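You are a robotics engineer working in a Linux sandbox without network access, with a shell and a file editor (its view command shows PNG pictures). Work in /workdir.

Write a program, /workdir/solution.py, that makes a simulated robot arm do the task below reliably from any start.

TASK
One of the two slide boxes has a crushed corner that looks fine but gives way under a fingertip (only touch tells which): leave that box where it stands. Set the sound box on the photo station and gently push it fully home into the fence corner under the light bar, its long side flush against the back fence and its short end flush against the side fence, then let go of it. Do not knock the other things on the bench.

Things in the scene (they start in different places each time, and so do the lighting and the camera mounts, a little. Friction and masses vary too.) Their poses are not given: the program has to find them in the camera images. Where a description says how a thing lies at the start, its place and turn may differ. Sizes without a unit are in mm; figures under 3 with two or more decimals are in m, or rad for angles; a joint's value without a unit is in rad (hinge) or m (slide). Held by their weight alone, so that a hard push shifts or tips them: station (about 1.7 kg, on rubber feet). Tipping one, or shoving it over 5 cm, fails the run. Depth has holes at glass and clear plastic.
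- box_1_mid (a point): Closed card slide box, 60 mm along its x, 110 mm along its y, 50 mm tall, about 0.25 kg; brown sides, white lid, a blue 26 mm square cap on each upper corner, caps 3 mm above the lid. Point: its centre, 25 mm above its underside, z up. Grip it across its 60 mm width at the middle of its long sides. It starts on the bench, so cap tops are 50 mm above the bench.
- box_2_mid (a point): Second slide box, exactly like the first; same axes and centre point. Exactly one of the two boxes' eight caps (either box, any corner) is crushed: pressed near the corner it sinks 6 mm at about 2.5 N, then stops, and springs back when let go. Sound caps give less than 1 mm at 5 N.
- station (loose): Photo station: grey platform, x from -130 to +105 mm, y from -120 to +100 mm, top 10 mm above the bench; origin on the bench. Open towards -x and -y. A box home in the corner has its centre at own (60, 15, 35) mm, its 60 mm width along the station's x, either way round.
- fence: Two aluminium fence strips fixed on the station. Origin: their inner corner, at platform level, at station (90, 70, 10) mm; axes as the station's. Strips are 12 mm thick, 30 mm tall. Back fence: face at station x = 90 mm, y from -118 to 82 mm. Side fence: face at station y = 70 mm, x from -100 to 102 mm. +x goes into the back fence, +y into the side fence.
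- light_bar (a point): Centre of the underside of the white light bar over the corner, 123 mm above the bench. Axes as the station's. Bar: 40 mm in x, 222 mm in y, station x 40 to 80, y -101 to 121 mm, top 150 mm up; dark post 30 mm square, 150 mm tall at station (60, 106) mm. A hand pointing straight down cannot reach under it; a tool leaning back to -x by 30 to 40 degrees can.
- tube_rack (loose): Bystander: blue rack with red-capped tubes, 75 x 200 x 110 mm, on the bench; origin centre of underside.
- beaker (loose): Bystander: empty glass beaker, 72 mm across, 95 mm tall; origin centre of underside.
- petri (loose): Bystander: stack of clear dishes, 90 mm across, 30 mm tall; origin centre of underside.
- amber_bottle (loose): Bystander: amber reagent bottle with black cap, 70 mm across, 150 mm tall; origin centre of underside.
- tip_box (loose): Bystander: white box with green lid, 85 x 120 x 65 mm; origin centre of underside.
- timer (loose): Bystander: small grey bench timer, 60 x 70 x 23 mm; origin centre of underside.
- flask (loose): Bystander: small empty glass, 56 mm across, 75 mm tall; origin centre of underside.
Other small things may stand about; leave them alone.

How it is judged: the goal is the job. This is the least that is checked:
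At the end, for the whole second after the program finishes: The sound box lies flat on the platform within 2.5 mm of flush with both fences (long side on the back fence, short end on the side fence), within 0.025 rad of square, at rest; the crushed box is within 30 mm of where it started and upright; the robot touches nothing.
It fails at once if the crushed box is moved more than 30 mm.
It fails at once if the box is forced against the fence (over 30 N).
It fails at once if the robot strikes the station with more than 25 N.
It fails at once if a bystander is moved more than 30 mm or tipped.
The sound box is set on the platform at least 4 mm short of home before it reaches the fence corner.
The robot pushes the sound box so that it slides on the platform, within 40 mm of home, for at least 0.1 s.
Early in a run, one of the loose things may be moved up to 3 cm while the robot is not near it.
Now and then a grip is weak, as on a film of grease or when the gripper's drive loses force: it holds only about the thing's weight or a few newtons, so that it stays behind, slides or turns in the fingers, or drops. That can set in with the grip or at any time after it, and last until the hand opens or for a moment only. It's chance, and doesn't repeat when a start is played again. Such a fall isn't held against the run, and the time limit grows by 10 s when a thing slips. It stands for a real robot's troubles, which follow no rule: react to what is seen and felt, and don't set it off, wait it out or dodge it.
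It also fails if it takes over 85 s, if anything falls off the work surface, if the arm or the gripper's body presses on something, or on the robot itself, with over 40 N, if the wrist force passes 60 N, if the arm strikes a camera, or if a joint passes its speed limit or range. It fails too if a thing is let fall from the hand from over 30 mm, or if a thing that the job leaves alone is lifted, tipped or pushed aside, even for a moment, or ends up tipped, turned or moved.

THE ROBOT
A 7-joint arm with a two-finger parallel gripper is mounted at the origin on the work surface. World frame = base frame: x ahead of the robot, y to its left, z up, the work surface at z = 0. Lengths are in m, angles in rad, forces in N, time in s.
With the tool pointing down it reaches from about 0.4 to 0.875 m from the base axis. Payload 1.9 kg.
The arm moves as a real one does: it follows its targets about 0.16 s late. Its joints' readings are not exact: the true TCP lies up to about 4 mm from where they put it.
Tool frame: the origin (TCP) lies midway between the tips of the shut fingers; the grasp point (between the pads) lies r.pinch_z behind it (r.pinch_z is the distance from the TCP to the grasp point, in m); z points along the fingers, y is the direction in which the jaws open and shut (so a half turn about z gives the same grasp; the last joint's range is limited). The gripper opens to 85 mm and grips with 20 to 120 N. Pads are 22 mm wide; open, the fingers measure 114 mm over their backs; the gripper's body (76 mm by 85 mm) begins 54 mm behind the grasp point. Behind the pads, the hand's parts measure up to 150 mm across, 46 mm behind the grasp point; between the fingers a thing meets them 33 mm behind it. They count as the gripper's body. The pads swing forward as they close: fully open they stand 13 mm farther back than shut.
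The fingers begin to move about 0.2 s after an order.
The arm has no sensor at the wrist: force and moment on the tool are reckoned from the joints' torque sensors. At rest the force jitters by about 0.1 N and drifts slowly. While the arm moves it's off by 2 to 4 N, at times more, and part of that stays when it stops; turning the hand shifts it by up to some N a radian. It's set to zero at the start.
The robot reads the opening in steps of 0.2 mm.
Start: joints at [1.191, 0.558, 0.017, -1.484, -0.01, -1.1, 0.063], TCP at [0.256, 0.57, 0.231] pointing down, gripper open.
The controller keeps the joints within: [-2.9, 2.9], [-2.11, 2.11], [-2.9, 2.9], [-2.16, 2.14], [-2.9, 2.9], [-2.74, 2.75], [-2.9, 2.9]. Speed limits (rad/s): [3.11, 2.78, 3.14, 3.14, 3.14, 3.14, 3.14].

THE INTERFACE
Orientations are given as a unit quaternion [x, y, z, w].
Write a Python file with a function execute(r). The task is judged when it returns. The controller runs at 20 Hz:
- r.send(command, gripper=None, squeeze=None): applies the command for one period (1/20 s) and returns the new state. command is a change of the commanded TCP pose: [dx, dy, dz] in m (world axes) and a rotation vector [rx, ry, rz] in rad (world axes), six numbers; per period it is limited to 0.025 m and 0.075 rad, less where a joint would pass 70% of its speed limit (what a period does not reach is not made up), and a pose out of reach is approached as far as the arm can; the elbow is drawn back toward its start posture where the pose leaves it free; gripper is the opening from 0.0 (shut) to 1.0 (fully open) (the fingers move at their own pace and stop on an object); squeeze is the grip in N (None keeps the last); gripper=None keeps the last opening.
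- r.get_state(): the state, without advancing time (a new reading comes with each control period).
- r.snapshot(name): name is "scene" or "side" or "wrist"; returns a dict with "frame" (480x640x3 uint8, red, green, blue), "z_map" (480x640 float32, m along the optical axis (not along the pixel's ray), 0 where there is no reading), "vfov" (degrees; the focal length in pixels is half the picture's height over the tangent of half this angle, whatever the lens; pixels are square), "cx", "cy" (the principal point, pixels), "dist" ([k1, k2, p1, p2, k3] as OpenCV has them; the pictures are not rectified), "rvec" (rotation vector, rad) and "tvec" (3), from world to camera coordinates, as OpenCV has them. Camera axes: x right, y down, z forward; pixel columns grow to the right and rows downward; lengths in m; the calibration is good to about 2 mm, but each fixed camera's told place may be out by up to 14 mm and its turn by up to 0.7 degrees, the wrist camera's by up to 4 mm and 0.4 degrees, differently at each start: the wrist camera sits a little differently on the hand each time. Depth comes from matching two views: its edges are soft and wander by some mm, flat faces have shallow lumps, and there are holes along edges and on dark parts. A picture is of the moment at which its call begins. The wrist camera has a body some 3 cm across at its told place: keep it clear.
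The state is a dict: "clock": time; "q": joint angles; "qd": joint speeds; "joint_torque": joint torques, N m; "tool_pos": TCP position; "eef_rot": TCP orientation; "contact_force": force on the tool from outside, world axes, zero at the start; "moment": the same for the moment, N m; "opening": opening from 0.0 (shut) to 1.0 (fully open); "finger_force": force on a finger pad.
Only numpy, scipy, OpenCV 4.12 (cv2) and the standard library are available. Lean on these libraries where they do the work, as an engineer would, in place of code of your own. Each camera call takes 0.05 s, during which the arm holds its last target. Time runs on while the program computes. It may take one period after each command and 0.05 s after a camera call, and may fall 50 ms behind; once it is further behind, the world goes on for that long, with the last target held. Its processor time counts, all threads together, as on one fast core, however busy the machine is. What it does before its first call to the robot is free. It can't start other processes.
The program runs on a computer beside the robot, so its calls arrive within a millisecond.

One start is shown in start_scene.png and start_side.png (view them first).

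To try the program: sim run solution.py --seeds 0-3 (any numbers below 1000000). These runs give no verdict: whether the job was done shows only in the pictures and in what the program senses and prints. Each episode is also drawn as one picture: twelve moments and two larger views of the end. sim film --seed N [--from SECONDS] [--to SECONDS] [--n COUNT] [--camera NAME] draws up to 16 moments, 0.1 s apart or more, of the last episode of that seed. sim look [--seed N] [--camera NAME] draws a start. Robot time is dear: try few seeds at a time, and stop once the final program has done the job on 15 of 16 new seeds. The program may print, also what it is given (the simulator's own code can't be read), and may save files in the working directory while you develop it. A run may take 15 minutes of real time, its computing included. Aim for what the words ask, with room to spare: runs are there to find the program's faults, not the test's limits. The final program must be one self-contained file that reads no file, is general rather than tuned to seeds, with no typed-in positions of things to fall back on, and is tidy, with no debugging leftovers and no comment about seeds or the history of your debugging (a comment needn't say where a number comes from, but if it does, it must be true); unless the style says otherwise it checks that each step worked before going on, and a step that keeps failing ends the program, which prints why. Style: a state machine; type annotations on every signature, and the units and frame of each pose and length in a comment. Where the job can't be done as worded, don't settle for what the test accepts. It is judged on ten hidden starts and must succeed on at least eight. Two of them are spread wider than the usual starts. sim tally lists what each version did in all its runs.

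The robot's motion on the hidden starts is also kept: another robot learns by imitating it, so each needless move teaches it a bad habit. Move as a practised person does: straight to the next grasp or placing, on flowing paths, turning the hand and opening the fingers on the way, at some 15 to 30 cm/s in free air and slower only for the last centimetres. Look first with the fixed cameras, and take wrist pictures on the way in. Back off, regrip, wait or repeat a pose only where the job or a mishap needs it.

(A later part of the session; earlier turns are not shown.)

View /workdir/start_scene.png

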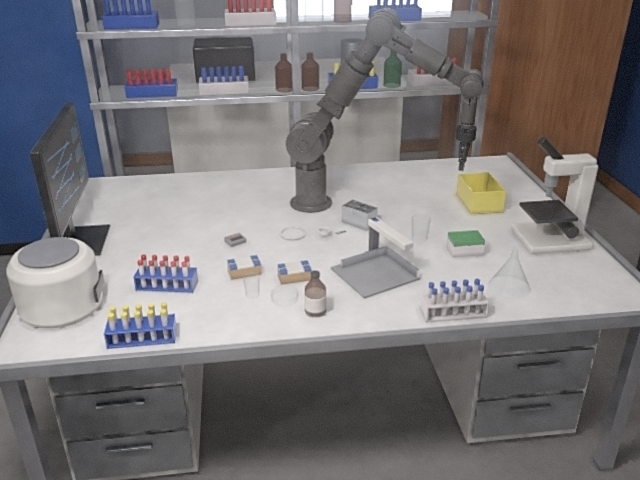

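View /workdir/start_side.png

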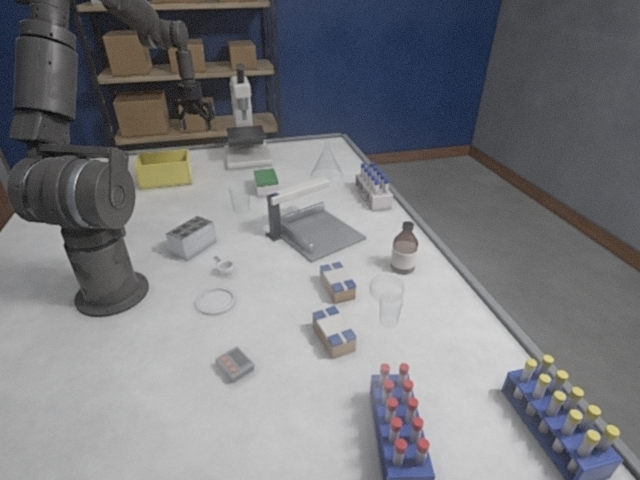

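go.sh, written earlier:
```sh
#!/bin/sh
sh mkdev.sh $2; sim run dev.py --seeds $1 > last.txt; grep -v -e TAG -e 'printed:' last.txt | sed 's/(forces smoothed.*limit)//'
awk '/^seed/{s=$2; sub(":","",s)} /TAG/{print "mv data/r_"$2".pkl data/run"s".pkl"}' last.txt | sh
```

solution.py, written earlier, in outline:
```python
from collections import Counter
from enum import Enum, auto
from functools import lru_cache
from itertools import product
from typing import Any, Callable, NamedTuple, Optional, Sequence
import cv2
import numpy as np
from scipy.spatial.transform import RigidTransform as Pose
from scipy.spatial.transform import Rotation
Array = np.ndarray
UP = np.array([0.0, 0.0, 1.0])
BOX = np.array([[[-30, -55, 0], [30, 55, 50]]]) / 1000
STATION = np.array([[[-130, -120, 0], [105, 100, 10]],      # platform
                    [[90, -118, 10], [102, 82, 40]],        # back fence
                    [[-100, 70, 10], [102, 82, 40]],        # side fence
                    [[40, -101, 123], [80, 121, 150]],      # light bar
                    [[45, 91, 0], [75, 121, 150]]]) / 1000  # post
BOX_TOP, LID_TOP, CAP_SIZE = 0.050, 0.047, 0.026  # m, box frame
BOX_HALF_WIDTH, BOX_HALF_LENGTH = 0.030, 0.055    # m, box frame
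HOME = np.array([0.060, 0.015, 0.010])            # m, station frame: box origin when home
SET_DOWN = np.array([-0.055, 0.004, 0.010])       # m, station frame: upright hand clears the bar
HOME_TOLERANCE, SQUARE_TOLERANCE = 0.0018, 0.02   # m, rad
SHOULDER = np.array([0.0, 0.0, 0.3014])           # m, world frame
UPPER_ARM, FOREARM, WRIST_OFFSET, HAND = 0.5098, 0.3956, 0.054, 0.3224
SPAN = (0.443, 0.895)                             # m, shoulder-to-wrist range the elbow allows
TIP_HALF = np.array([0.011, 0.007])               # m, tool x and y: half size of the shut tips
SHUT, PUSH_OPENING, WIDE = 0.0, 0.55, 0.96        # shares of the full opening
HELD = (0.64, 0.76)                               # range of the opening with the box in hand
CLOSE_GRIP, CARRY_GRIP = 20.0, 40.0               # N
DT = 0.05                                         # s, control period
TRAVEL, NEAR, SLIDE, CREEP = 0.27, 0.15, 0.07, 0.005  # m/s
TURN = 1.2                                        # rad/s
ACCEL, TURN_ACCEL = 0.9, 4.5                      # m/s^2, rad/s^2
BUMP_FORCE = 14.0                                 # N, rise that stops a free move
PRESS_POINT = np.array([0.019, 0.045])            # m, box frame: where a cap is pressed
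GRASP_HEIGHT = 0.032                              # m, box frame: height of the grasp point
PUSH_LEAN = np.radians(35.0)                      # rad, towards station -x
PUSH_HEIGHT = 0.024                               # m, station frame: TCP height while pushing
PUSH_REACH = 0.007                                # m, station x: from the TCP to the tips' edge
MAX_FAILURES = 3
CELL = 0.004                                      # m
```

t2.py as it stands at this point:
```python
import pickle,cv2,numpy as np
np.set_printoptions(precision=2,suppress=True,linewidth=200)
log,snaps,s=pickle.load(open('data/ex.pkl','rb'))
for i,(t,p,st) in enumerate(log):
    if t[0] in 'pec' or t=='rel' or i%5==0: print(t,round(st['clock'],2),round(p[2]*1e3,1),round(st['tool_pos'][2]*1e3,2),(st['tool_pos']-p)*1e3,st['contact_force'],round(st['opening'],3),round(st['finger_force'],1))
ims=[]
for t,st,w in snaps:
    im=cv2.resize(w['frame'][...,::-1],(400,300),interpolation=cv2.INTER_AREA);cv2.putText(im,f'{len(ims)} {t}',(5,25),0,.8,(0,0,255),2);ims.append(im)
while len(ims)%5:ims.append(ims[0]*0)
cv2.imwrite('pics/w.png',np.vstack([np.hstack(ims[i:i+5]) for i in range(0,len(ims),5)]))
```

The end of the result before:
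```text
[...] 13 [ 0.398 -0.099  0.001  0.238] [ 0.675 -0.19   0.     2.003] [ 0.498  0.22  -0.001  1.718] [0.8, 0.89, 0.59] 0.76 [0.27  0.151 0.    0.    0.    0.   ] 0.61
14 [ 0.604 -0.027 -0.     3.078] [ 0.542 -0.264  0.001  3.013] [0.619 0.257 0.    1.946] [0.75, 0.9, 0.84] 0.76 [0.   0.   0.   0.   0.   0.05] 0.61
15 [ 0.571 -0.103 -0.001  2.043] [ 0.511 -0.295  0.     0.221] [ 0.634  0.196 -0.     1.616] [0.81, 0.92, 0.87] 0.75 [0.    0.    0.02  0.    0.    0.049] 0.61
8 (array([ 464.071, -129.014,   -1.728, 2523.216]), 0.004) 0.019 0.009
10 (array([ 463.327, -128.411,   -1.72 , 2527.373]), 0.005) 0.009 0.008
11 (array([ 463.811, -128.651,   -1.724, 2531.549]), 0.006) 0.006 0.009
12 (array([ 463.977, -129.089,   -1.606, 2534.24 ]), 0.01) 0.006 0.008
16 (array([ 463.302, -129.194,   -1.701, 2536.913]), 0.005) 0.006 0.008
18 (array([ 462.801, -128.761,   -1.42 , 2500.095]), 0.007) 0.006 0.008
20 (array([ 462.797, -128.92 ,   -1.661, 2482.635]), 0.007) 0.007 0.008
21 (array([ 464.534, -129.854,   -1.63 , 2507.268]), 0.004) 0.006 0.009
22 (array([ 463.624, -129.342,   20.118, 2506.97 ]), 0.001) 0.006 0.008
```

```bash
cd /workdir; cat > t5.py <<'E'
from solution import *
import pickle,time
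np.set_printoptions(precision=1,suppress=True,linewidth=200)
class F:
    pinch_z=.0187
    def __init__(s,d):s.d=d
    def get_state(s):return s.d['state']
    def snapshot(s,n):return s.d[n]
f=lambda p:np.r_[p.translation[:2],yaw_of(p)]*1e3 if p is not None else None
if __name__=='__main__':
  log,snaps,s=pickle.load(open('data/ex.pkl','rb'))
  for i in(8,10,11,12,16,18,20,21,22):
    a=Arm(F({'state':snaps[i][1],'wrist':snaps[i][2]}));v,_=a.look()
    print(i,round(yaw_of(a.tool)+np.pi/2,3),*[f(fit_box(v,pose([.464+d,-.129-d,0],about_z(2.53+e)),.02)) for d,e in((0,0),(.008,.1),(-.008,-.1))])
E
python3 t5.py
```

```text
8 2.468 [ 464.1 -129.  2523.2] [ 464.1 -129.  2523.2] [ 464.1 -129.  2523.2]
10 2.488 [ 463.3 -128.4 2527.4] [ 463.3 -128.4 2527.4] [ 463.3 -128.4 2527.4]
11 2.487 [ 463.6 -128.5 2531.4] [ 463.8 -128.7 2531.5] [ 463.6 -128.5 2531.4]
12 2.532 [ 464.  -129.1 2534.2] [ 464.  -129.1 2534.2] [ 464.  -129.1 2534.2]
16 2.533 [ 463.3 -129.2 2536.9] [ 463.3 -129.2 2536.9] [ 463.3 -129.2 2536.9]
18 2.532 [ 462.8 -128.8 2500.1] [ 462.8 -128.8 2500.1] [ 462.8 -128.8 2499.8]
20 2.532 [ 462.8 -128.9 2482.6] [ 462.8 -128.9 2482.6] [ 462.8 -128.9 2482.6]
21 2.532 [ 464.5 -129.8 2505.3] [ 464.5 -129.8 2505.3] [ 464.5 -129.9 2507.3]
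22 2.531 [ 463.4 -129.4 2503.8] [ 463.4 -129.4 2503.7] [ 463.4 -129.4 2503.8]
```

```bash
cd /workdir; cat > lg.py <<'E'
import pickle,sys,cv2,numpy as np
from solution import *
np.set_printoptions(precision=1,suppress=True,linewidth=200)
log,snaps=pickle.load(open(f'data/run{sys.argv[1]}.pkl','rb'))
S=Pose.from_matrix(snaps[-1][5])
if len(sys.argv)>2:
  a,b,n=float(sys.argv[2]),float(sys.argv[3]),int(sys.argv[4]);T=S.inv() if len(sys.argv)>5 else Pose.identity()
  for i,(t,c,st) in enumerate(log):
    if a<=st['clock']<=b and i%n==0: print(t,f"{st['clock']:.2f}",T.apply(st['tool_pos'])*1e3,'v',T.rotation.apply(c[:3])*2e4,'F',T.rotation.apply(st['contact_force']),f"{st['opening']:.2f} {2*st['finger_force']:.1f}")
ims=[]
for t,n,st,w,*_ in snaps:
    if n!='wrist':continue
    im=cv2.resize(w['frame'][...,::-1],(480,360),interpolation=cv2.INTER_AREA);cv2.putText(im,f"{t} {st['clock']:.1f}",(5,25),0,.8,(0,0,255),2);ims.append(im)
while len(ims)%4:ims.append(ims[0]*0)
cv2.imwrite('pics/w.png',np.vstack([np.hstack(ims[i:i+4]) for i in range(0,len(ims),4)]))
E
sh go.sh 2; python3 lg.py 2
```

View /workdir/pics/w.png

```text
seed 2: ran (37.36 s, 0.91 s of it while the program computed)
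  peaks : {'wrist_N': 29.36, 'joint_speed': 0.43}
    Cap 4 of the first box gave way: the other box is sound.
    INSPECT: gaps 0.2 mm (back) and 2.4 mm (side), -0.009 rad off square; going to NUDGE
    Measured gaps -0.1 mm (back) and 0.1 mm (side), -0.000 rad off square.
    The sound box is home.
    survey@0.0:0N visit@0.9:3N probe@3.9:29N visit@12.7:3N grasp@13.7:26N carry@15.0:33N place@17.1:30N line_up@19.4:5N push@21.5:8N inspect@25.2:7N nudge@25.6:7N push@31.6:9N inspect@35.6:8N
seed 2 drawn, picture: /workdir/pics/film_19_2.png
1 run
```

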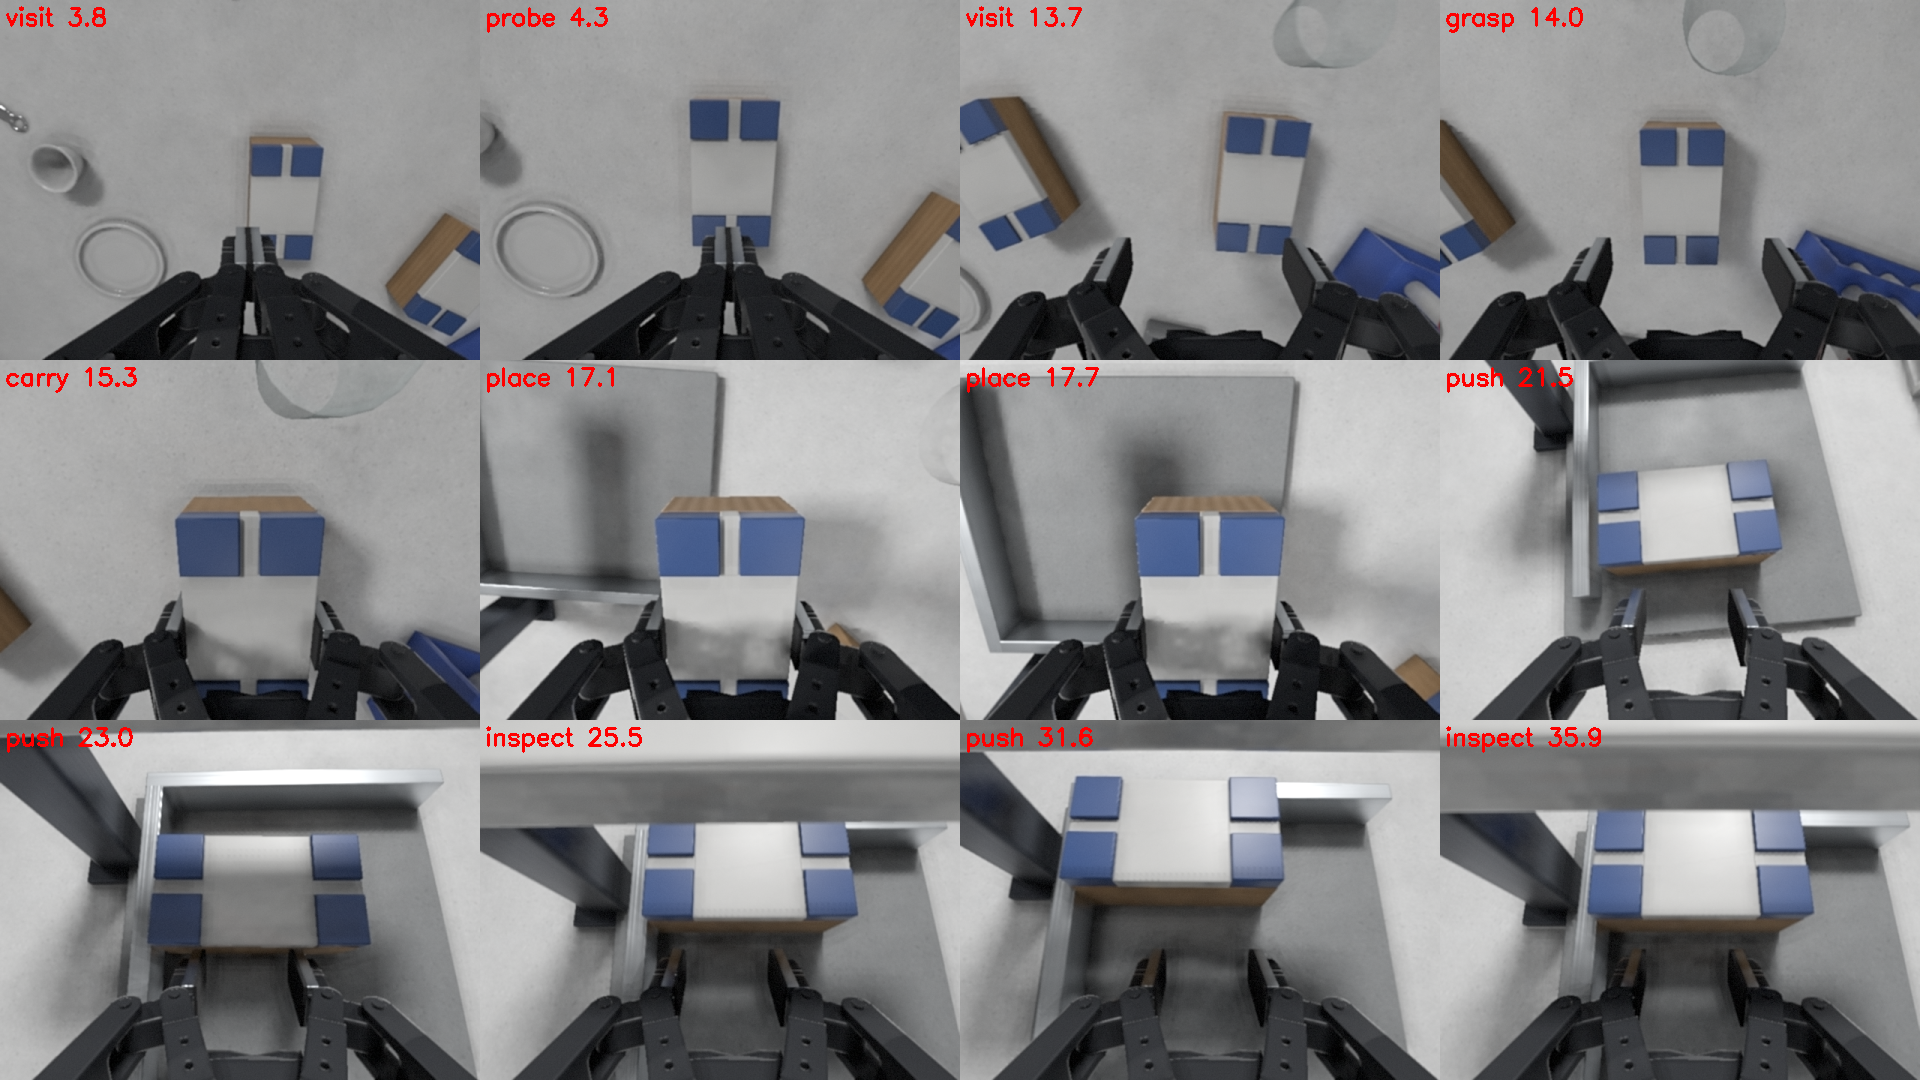

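```bash
cd /workdir; python3 lg.py 2 4.3 12.8 1
```

```bash
cd /workdir; python3 lg.py 2 14.4 15.4 1; python3 lg.py 2 17.6 19.7 1 s;  python3 lg.py 2 19.7 25.6 2 s; python3 lg.py 2 35.1 36 1 s
```

```text
probe 4.39 [ 437.3 -147.6   83.4] v [ -63.   -43.6 -120.9] F [ 2.1 -1.   1.2] 0.00 0.0
probe 4.44 [ 433.8 -150.    79.5] v [ -36.2  -17.7 -126. ] F [0.8 0.6 2. ] 0.00 0.0
probe 4.49 [ 431.3 -152.    75.4] v [-27.  -13.2 -94.1] F [ 1.1  0.7 -0.2] 0.00 0.0
probe 4.54 [ 429.2 -153.4   70.7] v [-17.3  -8.4 -60.1] F [-0.1 -1.   3.1] 0.00 0.0
probe 4.59 [ 427.  -154.3   65.8] v [ -5.   -2.4 -17.3] F [ 0.2 -0.3  1.1] 0.00 0.0
probe 4.64 [ 425.  -154.8   61.4] v [ 3.6  1.8 12.5] F [ 0.9 -1.7 -0. ] 0.00 0.0
probe 4.69 [ 423.5 -155.    58.2] v [ 0.  0. -5.] F [ 0.1 -2.6  0.9] 0.00 0.0
probe 4.74 [ 422.8 -155.2   56.5] v [ 0.  0. -5.] F [ 1.7 -1.2  0.2] 0.00 0.0
probe 4.79 [ 422.7 -155.4   55.8] v [ 0.  0. -5.] F [ 2.1 -1.4 -0.2] 0.00 0.0
probe 4.84 [ 422.9 -155.5   55.6] v [ 0.  0. -5.] F [ 2.  -1.1  0.3] 0.00 0.0
probe 4.89 [ 423.1 -155.5   55.5] v [ 0.  0. -5.] F [ 2.3 -1.4  0.3] 0.00 0.0
probe 4.94 [ 423.2 -155.5   55.5] v [ 0.  0. -5.] F [ 2.  -1.6  0.5] 0.00 0.0
probe 4.99 [ 423.3 -155.5   55.4] v [ 0.  0. -5.] F [ 1.9 -1.2  0.3] 0.00 0.0
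probe 5.04 [ 423.3 -155.5   55.2] v [ 0.  0. -5.] F [ 1.8 -1.1  0.1] 0.00 0.0
probe 5.09 [ 423.3 -155.5   54.9] v [ 0.  0. -5.] F [ 2.1 -1.3 -0. ] 0.00 0.0
probe 5.14 [ 423.1 -155.5   54.5] v [ 0.  0. -5.] F [ 1.8 -1.6  0.4] 0.00 0.0
probe 5.19 [ 423.  -155.5   54.1] v [ 0.  0. -5.] F [ 1.7 -1.5  0.7] 0.00 0.0
probe 5.24 [ 422.9 -155.5   53.7] v [ 0.  0. -5.] F [ 0.8 -1.6  1. ] 0.00 0.0
probe 5.29 [ 422.9 -155.5   53.4] v [ 0.  0. -5.] F [ 1.  -1.2  0.7] 0.00 0.0
probe 5.34 [ 422.9 -155.5   53.1] v [ 0.  0. -5.] F [ 0.7 -1.6  1.1] 0.00 0.0
probe 5.39 [ 422.8 -155.5   52.9] v [ 0.  0. -5.] F [ 0.  -1.3  1.2] 0.00 0.0
probe 5.44 [ 422.8 -155.6   52.6] v [ 0.  0. -5.] F [-0.1 -0.8  1.5] 0.00 0.0
probe 5.49 [ 422.9 -155.6   52.4] v [ 0.  0. -5.] F [-0.2 -1.1  1.6] 0.00 0.0
probe 5.54 [ 422.8 -155.6   52.1] v [ 0.  0. -5.] F [-0.4 -1.1  1.4] 0.00 0.0
probe 5.59 [ 422.8 -155.6   51.9] v [ 0.  0. -5.] F [-0.5 -0.9  1.3] 0.00 0.0
probe 5.64 [ 422.8 -155.6   51.6] v [ 0.  0. -5.] F [-0.3 -0.8  1.7] 0.00 0.0
probe 5.69 [ 422.8 -155.6   51.4] v [ 0.  0. -5.] F [-0.2 -1.   1.7] 0.00 0.0
probe 5.74 [ 422.8 -155.6   51.1] v [ 0.  0. -5.] F [-0.  -1.5  1.9] 0.00 0.0
probe 5.79 [ 422.8 -155.6   50.9] v [ 0.  0. -5.] F [-0.2 -1.2  2.2] 0.00 0.0
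probe 5.84 [ 422.8 -155.6   50.6] v [ 0.  0. -5.] F [-0.4 -1.6  2.4] 0.00 0.0
probe 5.89 [ 422.8 -155.6   50.4] v [ 0.  0. -5.] F [-0.4 -1.3  2.4] 0.00 0.0
probe 5.94 [ 422.8 -155.6   50.1] v [ 0.  0. -5.] F [-0.6 -0.9  2.5] 0.00 0.0
probe 5.99 [ 422.8 -155.6   49.9] v [ 0.  0. -5.] F [-0.7 -1.   2.5] 0.00 0.0
probe 6.04 [ 422.8 -155.6   49.6] v [ 0.  0. -5.] F [-0.4 -0.6  2. ] 0.00 0.0
probe 6.09 [ 422.8 -155.6   49.4] v [ 0.  0. -5.] F [-0.3 -0.3  2. ] 0.00 0.0
probe 6.14 [ 422.8 -155.6   49.1] v [ 0.  0. -5.] F [-0.2 -0.6  2. ] 0.00 0.0
probe 6.19 [ 422.8 -155.6   48.9] v [ 0.  0. -5.] F [-0.2 -0.7  2.2] 0.00 0.2
probe 6.24 [ 422.8 -155.6   48.8] v [ 0.  0. -5.] F [-0.4  0.7 16.4] 0.00 14.5
probe 6.29 [ 422.8 -155.6   48.7] v [ 0.   0.  36.9] F [-0.2  1.4 18.6] 0.00 16.8
probe 6.34 [ 422.7 -155.6   48.7] v [ 0.  0. 45.] F [-0.1  1.2 18.4] 0.00 16.6
probe 6.39 [ 422.8 -155.6   48.8] v [ 0.  0. 90.] F [-0.1  1.2 18.3] 0.00 16.6
probe 6.44 [ 422.7 -155.6   48.8] v [ 0.   0.  86.2] F [ 1.6 -0.4  9.7] 0.00 8.0
probe 6.49 [ 421.8 -154.9   49.6] v [ 0.   0.  41.2] F [-0.1 -2.5 -0.5] 0.00 0.0
probe 6.54 [ 420.5 -153.8   51.4] v [24.9 35.5 29.3] F [-0.  -1.9  0.5] 0.00 0.0
probe 6.59 [ 419.8 -152.8   54.1] v [49.7 70.8 16.4] F [-0.5 -1.3 -0.9] 0.00 0.0
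probe 6.64 [ 419.3 -151.8   56.9] v [ 74.3 105.8   2.5] F [-0.7 -0.4  0.1] 0.00 0.0
probe 6.69 [ 420.  -150.1   59.5] v [ 86.1 122.7  -4.7] F [-0.9 -2.5 -1.6] 0.00 0.0
probe 6.74 [ 423.1 -147.7   61.6] v [ 86.1 122.7  -4.7] F [ 1.  -1.5 -0.5] 0.00 0.0
probe 6.79 [ 427.8 -143.6   63.1] v [ 86.1 122.7  -4.7] F [ 0.1 -2.5 -1.3] 0.00 0.0
probe 6.84 [ 433.  -138.4   64.5] v [ 86.1 122.7  -4.7] F [-0.1 -2.3 -0.3] 0.00 0.0
probe 6.89 [ 438.3 -132.5   65.6] v [ 86.1 122.7  -4.7] F [ 0.  -1.4  0.3] 0.00 0.0
probe 6.94 [ 443.2 -126.4   66.2] v [ 86.1 122.7  -4.7] F [-1.1 -0.9 -0.1] 0.00 0.0
probe 6.99 [ 447.7 -120.3   66.1] v [ 86.1 122.7  -4.7] F [-0.3 -1.9  1.2] 0.00 0.0
probe 7.04 [ 451.9 -114.1   65.5] v [ 86.1 122.7  -4.7] F [-0.8 -1.1  0.2] 0.00 0.0
probe 7.09 [ 456.  -108.1   64.8] v [ 78.2 111.4 -47.5] F [-1.2 -2.7  0.1] 0.00 0.0
probe 7.14 [ 460.2 -102.2   63.9] v [ 58.9  83.9 -77.5] F [0.5 0.6 0.5] 0.00 0.0
probe 7.19 [464.3 -96.8  62.5] v [ 37.2  53.  -66.6] F [-1.8 -0.5  1.5] 0.00 0.0
probe 7.24 [467.3 -92.4  60.4] v [ 21.9  31.2 -39.1] F [-1.7 -1.1 -0.2] 0.00 0.0
probe 7.29 [468.9 -89.2  57.8] v [ 0.  0. -5.] F [-1.  -1.8  0.3] 0.00 0.0
probe 7.34 [469.6 -87.3  55.2] v [ 0.  0. -5.] F [-1.3  0.3 -1. ] 0.00 0.0
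probe 7.39 [470.6 -86.5  53.4] v [ 0.  0. -5.] F [ 0.3  0.7 -0.9] 0.00 0.0
probe 7.44 [471.2 -86.2  52.3] v [ 0.  0. -5.] F [-0.1 -0.5 -0. ] 0.00 0.0
probe 7.49 [471.9 -85.6  51.7] v [ 0.  0. -5.] F [-1.3 -0.2 -0.3] 0.00 0.0
probe 7.54 [472.7 -84.8  51.5] v [ 0.  0. -5.] F [-1.2 -1.6 -0.6] 0.00 0.0
probe 7.59 [473.3 -83.9  51.3] v [ 0.  0. -5.] F [-0.9 -1.3  0.4] 0.00 0.0
probe 7.64 [473.8 -83.3  51.1] v [ 0.  0. -5.] F [-1.5 -1.5 -0.2] 0.00 0.0
probe 7.69 [474.2 -82.9  51. ] v [ 0.  0. -5.] F [-1.3 -2.2 -1.1] 0.00 0.0
probe 7.74 [474.6 -82.5  50.9] v [ 0.  0. -5.] F [-0.6 -1.9 -1. ] 0.00 0.0
probe 7.79 [474.9 -82.2  50.6] v [ 0.  0. -5.] F [-1.  -1.2 -1.5] 0.00 0.0
probe 7.84 [475.1 -81.8  50.3] v [ 0.  0. -5.] F [-1.  -1.6 -1.1] 0.00 0.0
probe 7.89 [475.3 -81.5  49.9] v [ 0.  0. -5.] F [-0.7 -1.8 -1. ] 0.00 0.0
probe 7.94 [475.4 -81.3  49.5] v [ 0.  0. -5.] F [-0.7 -2.3 -0.5] 0.00 0.0
probe 7.99 [475.6 -81.   49.2] v [ 0.  0. -5.] F [-0.6 -2.4 -0.2] 0.00 0.0
probe 8.04 [475.8 -80.8  48.9] v [ 0.  0. -5.] F [ 0.1 -1.9 -0.3] 0.00 0.0
probe 8.09 [475.9 -80.6  48.8] v [ 0.  0. -5.] F [-2.3 -3.1  7.5] 0.00 7.0
probe 8.14 [475.9 -80.6  48.7] v [ 0.   0.  42.7] F [-2.4  1.  14.1] 0.00 13.5
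probe 8.19 [475.9 -80.6  48.7] v [ 0.  0. 45.] F [-3.1  1.  17.2] 0.00 16.8
probe 8.24 [475.9 -80.6  48.7] v [ 0.  0. 90.] F [-3.5  1.  17.5] 0.00 17.2
probe 8.29 [475.9 -80.6  48.8] v [ 0.   0.  85.5] F [-0.  -1.7  2.8] 0.00 2.6
probe 8.34 [475.1 -80.2  49.7] v [ 0.   0.  40.5] F [-0.  -1.9 -0.6] 0.00 0.0
probe 8.39 [473.7 -79.4  51.7] v [ 35.5 -25.   28.7] F [ 0.4 -1.6 -0. ] 0.00 0.0
probe 8.44 [473.4 -78.6  54.6] v [ 70.5 -49.5  14.7] F [ 2.  -1.3 -1.4] 0.00 0.0
probe 8.49 [475.1 -78.5  57.8] v [104.8 -73.5  -1.9] F [ 0.4 -2.7 -1.1] 0.00 0.0
probe 8.54 [478.4 -79.5  60.8] v [122.3 -85.9 -12.6] F [-1.5 -1.5 -1.4] 0.00 0.0
probe 8.59 [482.6 -82.1  63. ] v [109.7 -77.  -54.9] F [-0.7 -0.9 -2.1] 0.00 0.0
probe 8.64 [488.  -86.4  65.1] v [ 82.2 -57.7 -84.8] F [-0.2 -1.9  0.7] 0.00 0.0
probe 8.69 [493.4 -91.8  65.6] v [ 58.3 -40.9 -66.2] F [-0.7 -1.1  0.1] 0.00 0.0
probe 8.74 [497.5 -97.5  63.9] v [ 36.8 -25.9 -41.8] F [ 1.  -2.  -0.1] 0.00 0.0
probe 8.79 [ 500.3 -101.7   60.5] v [ 0.  0. -5.] F [ 1.8 -4.   0. ] 0.00 0.0
probe 8.84 [ 502.  -103.7   56.7] v [ 0.  0. -5.] F [ 1.1 -1.1  1.3] 0.00 0.0
probe 8.89 [ 502.8 -104.4   53.5] v [ 0.  0. -5.] F [ 1.5 -1.  -0.4] 0.00 0.0
probe 8.94 [ 503.2 -104.4   51.6] v [ 0.  0. -5.] F [ 1.7 -0.8 -1.6] 0.00 0.0
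probe 8.99 [ 503.6 -104.2   50.9] v [ 0.  0. -5.] F [ 1.2 -0.5 -0.1] 0.00 0.0
probe 9.04 [ 503.9 -104.    50.8] v [ 0.  0. -5.] F [ 0.4 -1.  -0.3] 0.00 0.0
probe 9.09 [ 504.1 -103.9   50.6] v [ 0.  0. -5.] F [ 0.3 -0.4  0.1] 0.00 0.0
probe 9.14 [ 504.2 -103.7   50.5] v [ 0.  0. -5.] F [ 0.  -1.6 -0.3] 0.00 0.0
probe 9.19 [ 504.3 -103.5   50.3] v [ 0.  0. -5.] F [-0.1 -1.8 -0.2] 0.00 0.0
probe 9.24 [ 504.8 -103.5   50.2] v [ 0.  0. -5.] F [ 0.2 -1.7 -1. ] 0.00 0.0
probe 9.29 [ 505.5 -103.5   50.1] v [ 0.  0. -5.] F [ 0.2 -2.  -0.7] 0.00 0.0
probe 9.34 [ 506.  -103.6   50. ] v [ 0.  0. -5.] F [ 0.2 -1.5 -0.4] 0.00 0.0
probe 9.39 [ 506.5 -103.7   49.9] v [ 0.  0. -5.] F [-0.6 -1.6 -0.4] 0.00 0.0
probe 9.44 [ 506.9 -103.7   49.8] v [ 0.  0. -5.] F [-0.7 -1.9  0.2] 0.00 0.0
probe 9.49 [ 507.3 -103.8   49.7] v [ 0.  0. -5.] F [-1.1 -2.1  0.4] 0.00 0.0
probe 9.54 [ 507.7 -103.9   49.6] v [ 0.  0. -5.] F [-1.6 -2.7  0.4] 0.00 0.0
probe 9.59 [ 508.1 -103.9   49.5] v [ 0.  0. -5.] F [-1.6 -2.   0.7] 0.00 0.0
probe 9.64 [ 508.4 -104.    49.4] v [ 0.  0. -5.] F [-1.1 -1.9  1.3] 0.00 0.0
probe 9.69 [ 508.7 -104.    49.3] v [ 0.  0. -5.] F [-1.2 -1.7  1. ] 0.00 0.0
probe 9.74 [ 509.1 -104.    49.2] v [ 0.  0. -5.] F [-0.8 -1.6  0.9] 0.00 0.0
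probe 9.79 [ 509.4 -104.1   49.1] v [ 0.  0. -5.] F [-1.4 -1.3  1.1] 0.00 0.0
probe 9.84 [ 509.  -104.1   48.7] v [ 0.  0. -5.] F [-1.1 -1.2  1.4] 0.00 0.4
probe 9.89 [ 509.  -104.1   48.5] v [ 0.  0. -5.] F [ 0.2  1.4 24. ] 0.00 24.6
probe 9.94 [ 509.1 -104.2   48.5] v [ 0.   0.  68.6] F [-0.9  1.7 26.3] 0.00 26.7
probe 9.99 [ 509.1 -104.2   48.5] v [ 0.3 -0.2 45. ] F [-0.9  2.3 28.5] 0.00 28.7
probe 10.04 [ 509.2 -104.2   48.5] v [ 0.6 -0.4 90. ] F [-1.1  3.5 28.9] 0.00 29.0
probe 10.09 [ 508.8 -104.2   48.8] v [ 0.6 -0.4 86.8] F [ 1.3 -1.6 -1.3] -0.00 0.5
probe 10.14 [ 507.8 -104.1   50.1] v [ 0.3 -0.2 42. ] F [ 0.1 -1.8 -2.1] 0.00 0.0
probe 10.19 [ 506.6 -103.9   52.4] v [-24.7 -35.6  29.9] F [ 0.2 -2.1 -1.7] 0.00 0.0
probe 10.24 [ 506.1 -103.8   55.4] v [-49.5 -70.8  16.8] F [-0.4 -2.5 -1.9] 0.00 0.0
probe 10.29 [ 506.1 -104.5   58.8] v [ -74.2 -105.7    2.7] F [ 1.1 -1.1 -1. ] 0.00 0.0
probe 10.34 [ 504.9 -106.6   61.4] v [ -86.2 -122.7   -4.8] F [ 0.6  0.7 -0.9] 0.00 0.0
probe 10.39 [ 502.2 -110.3   63.1] v [ -86.2 -122.7   -4.8] F [-0.3 -0.3  0.9] 0.00 0.0
probe 10.44 [ 498.1 -115.1   64.1] v [ -86.2 -122.7   -4.8] F [ 2.1 -0.8 -0.9] 0.00 0.0
probe 10.49 [ 493.  -120.7   64.5] v [ -86.2 -122.7   -4.8] F [-1.7 -2.5 -1.2] 0.00 0.0
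probe 10.54 [ 488.5 -126.6   64.4] v [ -86.2 -122.7   -4.8] F [ 0.3 -1.2  0.2] 0.00 0.0
probe 10.59 [ 484.6 -132.6   64.2] v [ -86.2 -122.7   -4.8] F [ 1.  -1.2 -0.6] 0.00 0.0
probe 10.64 [ 480.6 -138.7   64. ] v [ -86.2 -122.7   -4.8] F [ 1.5 -0.3 -0.7] 0.00 0.0
probe 10.69 [ 476.4 -144.8   63.7] v [ -86.2 -122.7   -4.8] F [ 2.1  0.  -0. ] 0.00 0.0
probe 10.74 [ 472.2 -151.    63.5] v [ -78.2 -111.3  -47.6] F [ 1.  -1.9 -1.2] 0.00 0.0
probe 10.79 [ 468.2 -157.1   63.1] v [-58.9 -83.9 -77.6] F [-0.3 -1.2  0.1] 0.00 0.0
probe 10.84 [ 464.5 -162.9   62.1] v [-37.3 -53.2 -66.5] F [-0.7 -3.  -0.1] 0.00 0.0
probe 10.89 [ 461.4 -168.    60.8] v [-22.  -31.3 -39.2] F [ 0.8 -2.4 -0.8] 0.00 0.0
probe 10.94 [ 459.2 -172.1   59.4] v [ 0.  0. -5.] F [ 0.7 -2.6 -1. ] 0.00 0.0
probe 10.99 [ 457.4 -175.    57.8] v [ 0.  0. -5.] F [ 0.7 -3.4  0. ] 0.00 0.0
probe 11.04 [ 456.  -176.6   56. ] v [ 0.  0. -5.] F [ 0.2 -2.5 -0.6] 0.00 0.0
probe 11.09 [ 455.2 -177.3   54.4] v [ 0.  0. -5.] F [ 1.2 -1.5  0.7] 0.00 0.0
probe 11.14 [ 454.7 -177.5   53.1] v [ 0.  0. -5.] F [ 0.2 -0.7  0.4] 0.00 0.0
probe 11.19 [ 454.4 -177.4   52.1] v [ 0.  0. -5.] F [ 0.2 -1.2  0.8] 0.00 0.0
probe 11.24 [ 454.3 -177.3   51.4] v [ 0.  0. -5.] F [-0.2 -0.9  1.3] 0.00 0.0
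probe 11.29 [ 454.3 -177.3   51. ] v [ 0.  0. -5.] F [ 0.3 -0.7  1.9] 0.00 0.0
probe 11.34 [ 454.2 -177.2   50.6] v [ 0.  0. -5.] F [ 0.2 -1.6  1.7] 0.00 0.0
probe 11.39 [ 454.2 -177.2   50.3] v [ 0.  0. -5.] F [-0.4 -1.5  1.8] 0.00 0.0
probe 11.44 [ 454.2 -177.3   50. ] v [ 0.  0. -5.] F [-0.8 -1.8  1.6] 0.00 0.0
probe 11.49 [ 454.1 -177.3   49.7] v [ 0.  0. -5.] F [-0.3 -2.2  1.4] 0.00 0.0
probe 11.54 [ 454.1 -177.4   49.4] v [ 0.  0. -5.] F [-0.5 -2.1  1.2] 0.00 0.0
probe 11.59 [ 454.  -177.4   49.1] v [ 0.  0. -5.] F [-0.4 -1.4  0.6] 0.00 0.0
probe 11.64 [ 454.  -177.5   48.8] v [ 0.  0. -5.] F [-0.4 -1.4  0.7] 0.00 0.0
probe 11.69 [ 454.  -177.5   48.5] v [ 0.  0. -5.] F [ 0.1 -1.6  1.3] 0.00 0.6
probe 11.74 [ 454.  -177.4   48.3] v [ 0.  0. -5.] F [ 0.3 -1.3  1.7] 0.00 0.6
probe 11.79 [ 454.  -177.5   48. ] v [ 0.  0. -5.] F [ 1.1 -1.3  2.3] 0.00 0.7
probe 11.84 [ 454.  -177.5   47.8] v [ 0.  0. -5.] F [ 1.2 -1.   2. ] 0.00 0.8
probe 11.89 [ 453.9 -177.5   47.5] v [ 0.  0. -5.] F [ 1.  -1.   2.3] 0.00 0.9
probe 11.94 [ 454.  -177.5   47.3] v [ 0.  0. -5.] F [ 1.1 -1.2  2.6] 0.00 1.0
probe 11.99 [ 454.  -177.5   47. ] v [ 0.  0. -5.] F [ 1.3 -0.8  3.1] 0.00 1.0
probe 12.04 [ 454.  -177.5   46.7] v [ 0.  0. -5.] F [ 1.9 -1.1  2.7] 0.00 1.1
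probe 12.09 [ 454.  -177.5   46.5] v [ 0.  0. -5.] F [ 1.7 -1.1  2.4] 0.00 1.2
probe 12.14 [ 454.  -177.5   46.3] v [ 0.  0. -5.] F [ 1.5 -0.5  2. ] 0.00 1.3
probe 12.19 [ 454.  -177.5   46. ] v [ 0.  0. -5.] F [ 1.7 -0.5  2.3] 0.00 1.3
probe 12.24 [ 453.9 -177.5   45.7] v [ 0.  0. -5.] F [ 1.7 -0.3  2.1] 0.00 1.4
probe 12.29 [ 454.  -177.5   45.5] v [ 0.  0. -5.] F [ 2.  -0.5  2.2] 0.00 1.5
probe 12.34 [ 454.  -177.5   45.2] v [ 0.  0. -5.] F [ 2.3 -0.8  2.4] 0.00 1.6
probe 12.39 [ 454.  -177.5   45. ] v [ 0.  0. -5.] F [ 2.1 -0.6  2.7] 0.00 1.6
probe 12.44 [ 454.  -177.5   44.8] v [ 0.   0.  34.9] F [ 2.3 -0.7  2.5] 0.00 1.7
probe 12.49 [ 454.  -177.5   44.7] v [ 0.  0. 45.] F [ 2.1 -0.9  2.5] 0.00 1.7
probe 12.54 [ 453.9 -177.5   44.7] v [ 0.  0. 90.] F [ 2.2 -0.9  2.6] 0.00 1.7
probe 12.59 [ 453.9 -177.4   44.8] v [  0.    0.  107.1] F [ 2.9 -2.9  1.5] 0.00 1.7
probe 12.64 [ 452.6 -176.7   45.9] v [ 0.   0.  72.1] F [ 0.8 -3.6  1.7] 0.00 1.3
probe 12.69 [ 451.2 -175.7   48.6] v [ 0.   0.  27.1] F [ 0.4 -3.2  1. ] 0.00 0.4
probe 12.74 [ 450.6 -174.9   52.2] v [  0.    0.  -10.3] F [ 0.4 -1.1 -0.6] 0.00 0.0
visit 12.79 [ 450.7 -174.6   55.7] v [ 0.   0.  34.7] F [-0.6 -0.9 -0.9] 0.00 0.0
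```

```text
grasp 14.44 [ 572.6 -309.8   51.7] v [  -3.9    4.2 -149.9] F [-1.6 -1.6  0.5] 0.96 0.0
grasp 14.49 [ 571.8 -309.3   43.6] v [  -3.4    3.6 -130.6] F [ 0.5 -2.4  0.7] 0.96 0.0
grasp 14.54 [ 571.1 -308.9   35.6] v [ -2.5   2.7 -97.1] F [-1.4 -2.  -0.1] 0.96 0.0
grasp 14.59 [ 570.4 -308.5   28.2] v [ -1.6   1.7 -61.2] F [-0.3  0.1  1. ] 0.96 0.0
grasp 14.64 [ 569.7 -308.2   21.8] v [0. 0. 0.] F [ 1.  -2.1 -0.4] 0.96 0.0
grasp 14.69 [ 569.2 -307.9   17. ] v [0. 0. 0.] F [-0.5 -2.8 -1.7] 0.96 0.0
grasp 14.74 [ 568.8 -307.7   14. ] v [0. 0. 0.] F [-0.4 -1.8 -1.9] 0.96 0.0
grasp 14.79 [ 568.9 -307.8   12.7] v [0. 0. 0.] F [-1.6 -1.5 -1.7] 0.96 0.0
grasp 14.84 [ 569.1 -307.9   12.4] v [0. 0. 0.] F [-1.6 -2.  -0.9] 0.90 0.0
grasp 14.89 [ 569.2 -308.    12. ] v [0. 0. 0.] F [-1.2 -1.8 -0.4] 0.81 0.0
grasp 14.94 [ 569.2 -308.    11.6] v [0. 0. 0.] F [-1.  -1.7 -0.9] 0.73 0.0
grasp 14.99 [ 569.2 -308.    11.5] v [0. 0. 0.] F [-3.2  3.8 25.2] 0.70 46.1
carry 15.04 [ 569.2 -308.    11.5] v [ 0.  0. 45.] F [-10.2   7.5  30.4] 0.70 47.2
carry 15.09 [ 569.3 -308.2   11.6] v [ 0.  0. 90.] F [-8.3  5.7 20.3] 0.70 45.0
carry 15.14 [ 569.2 -308.1   11.7] v [  0.   0. 135.] F [-2.2 -0.9 -3.3] 0.70 44.5
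carry 15.19 [ 569.3 -307.9   12.8] v [  0.   0. 150.] F [-1.6 -1.6 -4. ] 0.70 44.6
carry 15.24 [ 568.7 -307.5   16.1] v [  0.   0. 150.] F [ 0.5 -1.5 -4.7] 0.70 44.6
carry 15.29 [ 567.8 -307.1   21.7] v [  0.   0. 150.] F [-0.6 -0.7 -5.5] 0.70 105.1
carry 15.34 [ 567.4 -307.1   28.9] v [  0.   0. 150.] F [ 0.4 -1.1 -3.8] 0.70 105.1
place 17.64 [-76.6  10.9  92.3] v [  73.4  -14.3 -130. ] F [-1.8  2.1 -3.8] 0.70 105.4
place 17.69 [-71.9  10.3  85. ] v [  73.2  -14.2 -129.6] F [-2.9  1.2 -1.7] 0.70 105.4
place 17.74 [-67.6   9.6  77.9] v [  57.1  -11.1 -101.1] F [-1.3  1.6 -3. ] 0.70 105.4
place 17.84 [-60.    8.6  65.8] v [ 22.8  -0.8 -74. ] F [-2.9  1.5 -3.3] 0.70 105.4
place 17.89 [-57.4   8.3  61.5] v [ 13.7   2.1 -68.6] F [-1.5  2.2 -4.2] 0.70 105.4
place 17.94 [-55.6   7.7  58.3] v [ 13.7   2.1 -68.6] F [-2.5  2.3 -4. ] 0.70 105.4
place 17.99 [-54.    6.7  55.7] v [  3.2   0.5 -69.9] F [-2.1  1.4 -2.6] 0.70 105.4
place 18.04 [-52.8   5.6  53.2] v [  3.2   0.5 -69.9] F [-3.4  1.2 -2. ] 0.70 105.4
place 18.09 [-51.3   4.6  50.5] v [  3.2   0.5 -69.9] F [-1.8  2.2 -1.1] 0.70 105.4
place 18.14 [-49.8   3.6  47.7] v [  3.2   0.5 -69.9] F [-2.1  1.4 -1.6] 0.70 105.3
place 18.19 [-48.3   2.7  44.6] v [  3.2   0.5 -69.9] F [-0.6  1.3 -0.3] 0.70 105.3
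place 18.24 [-46.9   2.4  41.1] v [  1.7   0.3 -37.9] F [-0.5 -0.  -0.1] 0.70 105.3
place 18.29 [-45.9   3.7  37.2] v [ 0.  0. -5.] F [-1.   1.3 -2.2] 0.70 105.3
place 18.34 [-46.1   5.1  33.8] v [ 0.  0. -5.] F [-1.1  1.5 -3.1] 0.70 105.3
place 18.39 [-46.9   6.   31.4] v [ 0.  0. -5.] F [-0.6  2.1 -2.4] 0.70 105.3
place 18.44 [-47.7   6.5  30. ] v [ 0.  0. -5.] F [-1.2  3.2 -2.1] 0.70 105.3
place 18.49 [-48.6   6.6  29.4] v [ 0.  0. -5.] F [-1.1  2.6 -2.6] 0.70 105.3
place 18.54 [-49.3   6.6  29. ] v [ 0.  0. -5.] F [-1.2  2.3 -3.1] 0.70 105.3
place 18.59 [-49.9   6.6  28.7] v [ 0.  0. -5.] F [-0.4  2.4 -3.1] 0.70 105.3
place 18.64 [-50.3   6.7  28.3] v [ 0.  0. -5.] F [-0.9  2.5 -3.1] 0.70 105.3
place 18.69 [-50.6   6.8  28. ] v [ 0.  0. -5.] F [-1.7  1.7 -2.5] 0.70 105.3
place 18.74 [-50.8   6.8  27.7] v [ 0.  0. -5.] F [-0.9  2.  -3. ] 0.70 105.3
place 18.79 [-51.    6.9  27.4] v [ 0.  0. -5.] F [-0.8  1.8 -2.7] 0.70 105.3
place 18.84 [-51.1   6.9  27.1] v [ 0.  0. -5.] F [-0.5  1.7 -2.6] 0.70 105.3
place 18.89 [-51.2   7.   26.9] v [ 0.  0. -5.] F [-0.3  1.6 -2.8] 0.70 105.3
place 18.94 [-51.2   7.   26.6] v [ 0.  0. -5.] F [-0.1  1.8 -2.6] 0.70 105.3
place 18.99 [-51.2   7.   26.4] v [ 0.  0. -5.] F [ 0.1  1.9 -2.6] 0.70 105.3
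place 19.04 [-51.3   7.   26.1] v [ 0.  0. -5.] F [-0.3  2.2 -2.7] 0.70 105.3
place 19.09 [-51.3   7.   25.9] v [ 0.  0. -5.] F [-0.1  2.5 -3.1] 0.70 105.3
place 19.14 [-51.3   7.   25.8] v [ 0.  0. -5.] F [0.6 3.4 2.5] 0.70 106.5
place 19.19 [-51.3   7.   25.7] v [-0.  -0.  38.2] F [1.6 5.4 9.5] 0.70 108.2
place 19.24 [-51.3   7.   25.6] v [0. 0. 0.] F [ 2.2  7.3 16. ] 0.70 109.6
place 19.29 [-51.3   7.   25.6] v [0. 0. 0.] F [ 2.7  9.4 22. ] 0.70 110.9
place 19.34 [-51.3   7.   25.5] v [0. 0. 0.] F [ 3.  11.1 27.9] 0.70 112.2
place 19.39 [-51.3   7.3  25. ] v [0. 0. 0.] F [-0.2  1.4 -0.4] 0.76 0.0
line_up 19.44 [-51.4   7.7  24.7] v [-0. -0. 45.] F [-0.3  1.2 -1.4] 0.84 0.0
line_up 19.49 [-51.5   7.8  24.6] v [-0. -0. 90.] F [-0.1  1.  -1.2] 0.92 0.0
line_up 19.54 [-51.6   7.5  25. ] v [ -0.  -0. 135.] F [-0.1  2.3 -1.9] 0.96 0.0
line_up 19.59 [-51.6   7.4  27.1] v [ -0.  -0. 180.] F [-0.6  3.2 -0.8] 0.96 0.0
line_up 19.64 [-51.8   8.5  31.4] v [ -0.   -0.  192.5] F [-1.3  2.9 -2. ] 0.96 0.0
line_up 19.69 [-52.    9.6  37.9] v [ -0.   -0.  160.6] F [-3.4  1.9 -1.2] 0.96 0.0
line_up 19.74 [-52.2  10.5  46. ] v [ -0.   -0.  128.1] F [-2.  -0.  -1.8] 0.96 0.0
line_up 19.84 [-52.5  11.6  62.5] v [-25.2  -0.2  41.7] F [-2.4  3.8 -0.4] 0.96 0.0
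line_up 19.94 [-52.3   7.9  74.9] v [-35.6  -0.3   0.9] F [-0.1  0.3 -0.9] 0.96 0.0
line_up 20.04 [-53.4   3.3  81.3] v [-35.4  -0.3   0.8] F [-1.4  2.8 -2.1] 0.96 0.0
line_up 20.14 [-57.2   3.6  82. ] v [-35.4  -0.3   0.8] F [-1.6  2.3 -0.4] 0.96 0.0
line_up 20.24 [-62.1   3.6  82.5] v [-35.4  -0.3   0.8] F [-1.1  0.7 -1.4] 0.96 0.0
line_up 20.34 [-66.8   3.3  83. ] v [-35.4  -0.3   0.8] F [-1.4  1.  -1.2] 0.96 0.0
line_up 20.44 [-70.5   3.4  83.1] v [-35.4  -0.3   0.8] F [-1.2  0.3  0.1] 0.96 0.0
line_up 20.54 [-74.2   3.5  83.1] v [-35.4  -0.3   0.8] F [-2.5  0.9 -1.8] 0.90 0.0
line_up 20.64 [-78.    3.6  83.1] v [-35.4  -0.3   0.8] F [-1.3  0.5 -0.7] 0.73 0.0
line_up 20.74 [-81.9   3.4  83.7] v [-35.4  -0.3   0.8] F [-0.9  2.5 -0.7] 0.56 0.0
line_up 20.84 [-86.3   0.5  86.6] v [-35.4  -0.3   0.8] F [-1.2  1.2 -1. ] 0.55 0.0
line_up 20.94 [-90.4   0.4  87.2] v [-35.4  -0.3   0.8] F [-0.3  0.6 -0.7] 0.55 0.0
line_up 21.04 [-93.8   3.7  85.4] v [-35.4  -0.3   0.8] F [ 1.2 -0.3 -1.4] 0.55 0.0
line_up 21.14 [-96.7   8.2  83.1] v [-35.4  -0.3   0.8] F [-1.   0.2  0.1] 0.55 0.0
line_up 21.24 [-99.9   8.1  82.9] v [-25.3  -0.2 -88.6] F [ 0.4 -0.1 -1.2] 0.55 0.0
line_up 21.34 [-102.5    7.1   79.7] v [ -14.4   -0.1 -149.3] F [-0.6 -0.1  0.7] 0.55 0.0
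line_up 21.44 [-104.3    6.9   70.6] v [ -14.4   -0.1 -149.3] F [-0.8 -0.1  0.7] 0.55 0.0
line_up 21.54 [-106.     7.1   57.3] v [ -11.    -0.1 -114.2] F [-0.3  0.2 -0.2] 0.55 0.0
push 21.69 [-106.2    7.8   39.4] v [69.5  8.3 -0. ] F [-0.4 -0.5  0.5] 0.55 0.0
push 21.79 [-104.3    7.8   36. ] v [69.5  8.3 -0. ] F [-1.3 -0.7 -0.3] 0.55 0.0
push 21.89 [-98.3   8.4  35. ] v [69.5  8.3 -0. ] F [-3.2 -1.2 -0.8] 0.55 0.0
push 21.99 [-91.2   8.1  33.3] v [69.5  8.3 -0. ] F [-2.4 -1.  -1.1] 0.55 0.0
push 22.09 [-83.6   7.9  32. ] v [69.5  8.3 -0. ] F [-2.3 -1.4  0.3] 0.55 1.4
push 22.19 [-76.4   7.1  32. ] v [69.5  8.3 -0. ] F [ 0.8  0.4 -0.7] 0.55 0.8
push 22.29 [-69.2   7.7  32.4] v [69.5  8.3 -0. ] F [-1.3 -0.8 -0.1] 0.55 0.7
push 22.39 [-61.9  10.   32.4] v [69.5  8.3 -0. ] F [-3.9 -1.7 -0.7] 0.55 0.8
push 22.49 [-54.8  11.6  32.3] v [69.5  8.3 -0. ] F [-3.9  0.6 -0.7] 0.55 1.0
push 22.59 [-47.9  12.8  32.2] v [69.5  8.3 -0. ] F [-4.7  0.5 -1. ] 0.55 1.3
push 22.69 [-40.9  13.9  32.2] v [69.5  8.3 -0. ] F [-2.5 -0.9  1.1] 0.55 1.4
push 22.79 [-33.9  14.9  32.1] v [69.5  8.3 -0. ] F [-2.3 -0.6  2. ] 0.55 1.5
push 22.89 [-26.9  15.9  32.1] v [69.5  8.3 -0. ] F [-2.5 -1.   1.5] 0.55 1.5
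push 22.99 [-20.   16.8  32. ] v [69.5  8.3 -0. ] F [-2.1  0.2  1.9] 0.55 1.5
push 23.14 [-10.7  18.1  32. ] v [69.2 10.7  0. ] F [-3.6  0.2  2.9] 0.55 1.4
push 23.24 [-5.5 18.8 31.9] v [69.2 10.7  0. ] F [-2.6 -0.3  1.9] 0.55 1.6
push 23.34 [ 0.7 19.7 31.9] v [52.6  8.1  0. ] F [-1.3  0.1  0.5] 0.55 1.4
push 23.44 [ 7.1 20.8 32. ] v [38.   5.9  0. ] F [-3.9 -0.7  0.6] 0.55 1.5
push 23.54 [12.  21.3 32. ] v [27.5  4.2  0. ] F [-2.7 -1.7  0.6] 0.55 1.3
push 23.64 [15.7 22.  32. ] v [19.8  3.1  0. ] F [-1.8 -1.3 -0.8] 0.55 1.4
push 23.74 [18.3 22.7 31.8] v [14.3  2.2  0. ] F [-2.9 -1.3 -0.1] 0.55 1.5
push 23.84 [20.2 23.5 31.7] v [10.4  1.6  0. ] F [-4.  -1.   1.9] 0.55 1.5
push 23.94 [21.6 24.4 31.4] v [7.5 1.2 0. ] F [-2.2 -2.1  2.2] 0.55 1.6
push 24.04 [22.6 25.1 31.2] v [5.4 0.8 0. ] F [-1.7 -2.2  1.7] 0.55 1.6
push 24.14 [23.4 25.7 30.9] v [4.  0.6 0. ] F [-2.1 -3.2  2.5] 0.55 1.7
push 24.24 [24.  26.3 30.5] v [4.  0.6 0. ] F [-1.8 -3.6  2.5] 0.55 1.7
push 24.34 [24.5 26.  30.7] v [4.  0.6 0. ] F [-1.9 -0.9  0.5] 0.55 0.7
push 24.44 [25.  25.2 31.1] v [4.  0.6 0. ] F [-1.9 -1.   0.2] 0.55 0.7
push 24.54 [25.4 24.5 31.4] v [4.  0.6 0. ] F [-1.9 -0.4  0.2] 0.55 0.7
push 24.64 [25.7 24.2 31.6] v [4.  0.6 0. ] F [-2.4 -0.6  0.5] 0.55 0.7
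push 24.74 [26.  24.  31.8] v [4.  0.6 0. ] F [-2.7 -0.3  0.1] 0.55 0.7
push 24.84 [26.3 23.8 31.8] v [4.  0.6 0. ] F [-3.4 -0.1 -0.1] 0.55 1.4
push 24.94 [26.4 23.7 31.8] v [4.  0.6 0. ] F [-4.9 -0.8  0.2] 0.55 2.4
push 25.04 [26.5 23.6 31.8] v [4.  0.6 0. ] F [-6. -1. -0.] 0.55 3.7
push 25.14 [26.7 23.5 31.8] v [4.  0.6 0. ] F [-7.3 -1.5  0.2] 0.55 5.2
inspect 25.24 [26.8 23.5 31.9] v [-45.  -0.  -0.] F [-7.1 -1.8 -0.6] 0.55 5.2
inspect 25.34 [26.2 23.9 32.1] v [-135.    -0.1   -0. ] F [-2.2 -1.7 -1.2] 0.55 0.3
inspect 25.44 [23.3 25.4 32.5] v [-128.    -0.1   -0. ] F [ 0.7  1.1 -0.2] 0.55 0.0
inspect 25.54 [11.9 24.8 32.7] v [-57.7  -0.   -0. ] F [-0.9  0.5  1.2] 0.55 0.0
push 35.14 [26.5 19.4 24.9] v [3.9 0.7 0. ] F [-2.9  0.7 -1.5] 0.55 0.8
push 35.19 [26.6 19.4 24.9] v [3.9 0.7 0. ] F [-2.9  0.7 -1.1] 0.55 1.0
push 35.24 [26.7 19.3 24.9] v [3.9 0.7 0. ] F [-3.4 -0.1 -0.8] 0.55 1.5
push 35.29 [26.8 19.3 24.9] v [3.9 0.7 0. ] F [-3.9 -0.4 -0.8] 0.55 2.0
push 35.34 [26.9 19.3 24.9] v [3.9 0.7 0. ] F [-4.8 -1.  -1. ] 0.55 2.6
push 35.39 [27.  19.2 24.9] v [3.9 0.7 0. ] F [-5.6 -0.9 -1. ] 0.55 3.3
push 35.44 [27.  19.2 24.9] v [3.9 0.7 0. ] F [-6.5 -0.9 -0.6] 0.55 4.0
push 35.49 [27.1 19.2 24.9] v [3.9 0.7 0. ] F [-7.2 -1.1 -0.2] 0.55 5.0
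push 35.54 [27.1 19.2 24.9] v [3.9 0.7 0. ] F [-8.2 -1.1 -0.2] 0.55 5.9
push 35.59 [27.1 19.2 24.8] v [-30.6  -5.6  -0. ] F [-8.9 -1.   0. ] 0.55 6.4
inspect 35.64 [27.1 19.2 24.8] v [-45.   0.  -0.] F [-7.6 -1.4  0.2] 0.55 5.3
inspect 35.69 [27.1 19.2 24.8] v [-90.   0.  -0.] F [-6.2 -1.9  0. ] 0.55 4.1
inspect 35.74 [27.  19.1 24.9] v [-135.   -0.   -0.] F [-4.1 -1.9  0. ] 0.55 2.6
inspect 35.79 [26.4 19.4 24.9] v [-150.   -0.   -0.] F [-0.1 -1.2 -0.2] 0.55 0.0
inspect 35.84 [24.1 20.3 25.3] v [-128.   -0.   -0.] F [ 0.9 -0.9 -1.6] 0.55 0.0
inspect 35.89 [19.3 20.8 25.5] v [-94.3   0.   -0. ] F [-1.6 -0.3 -0.4] 0.55 0.0
inspect 35.94 [13.  21.  25.7] v [-57.7   0.    0. ] F [-0.1 -0.9 -1. ] 0.55 0.0
```

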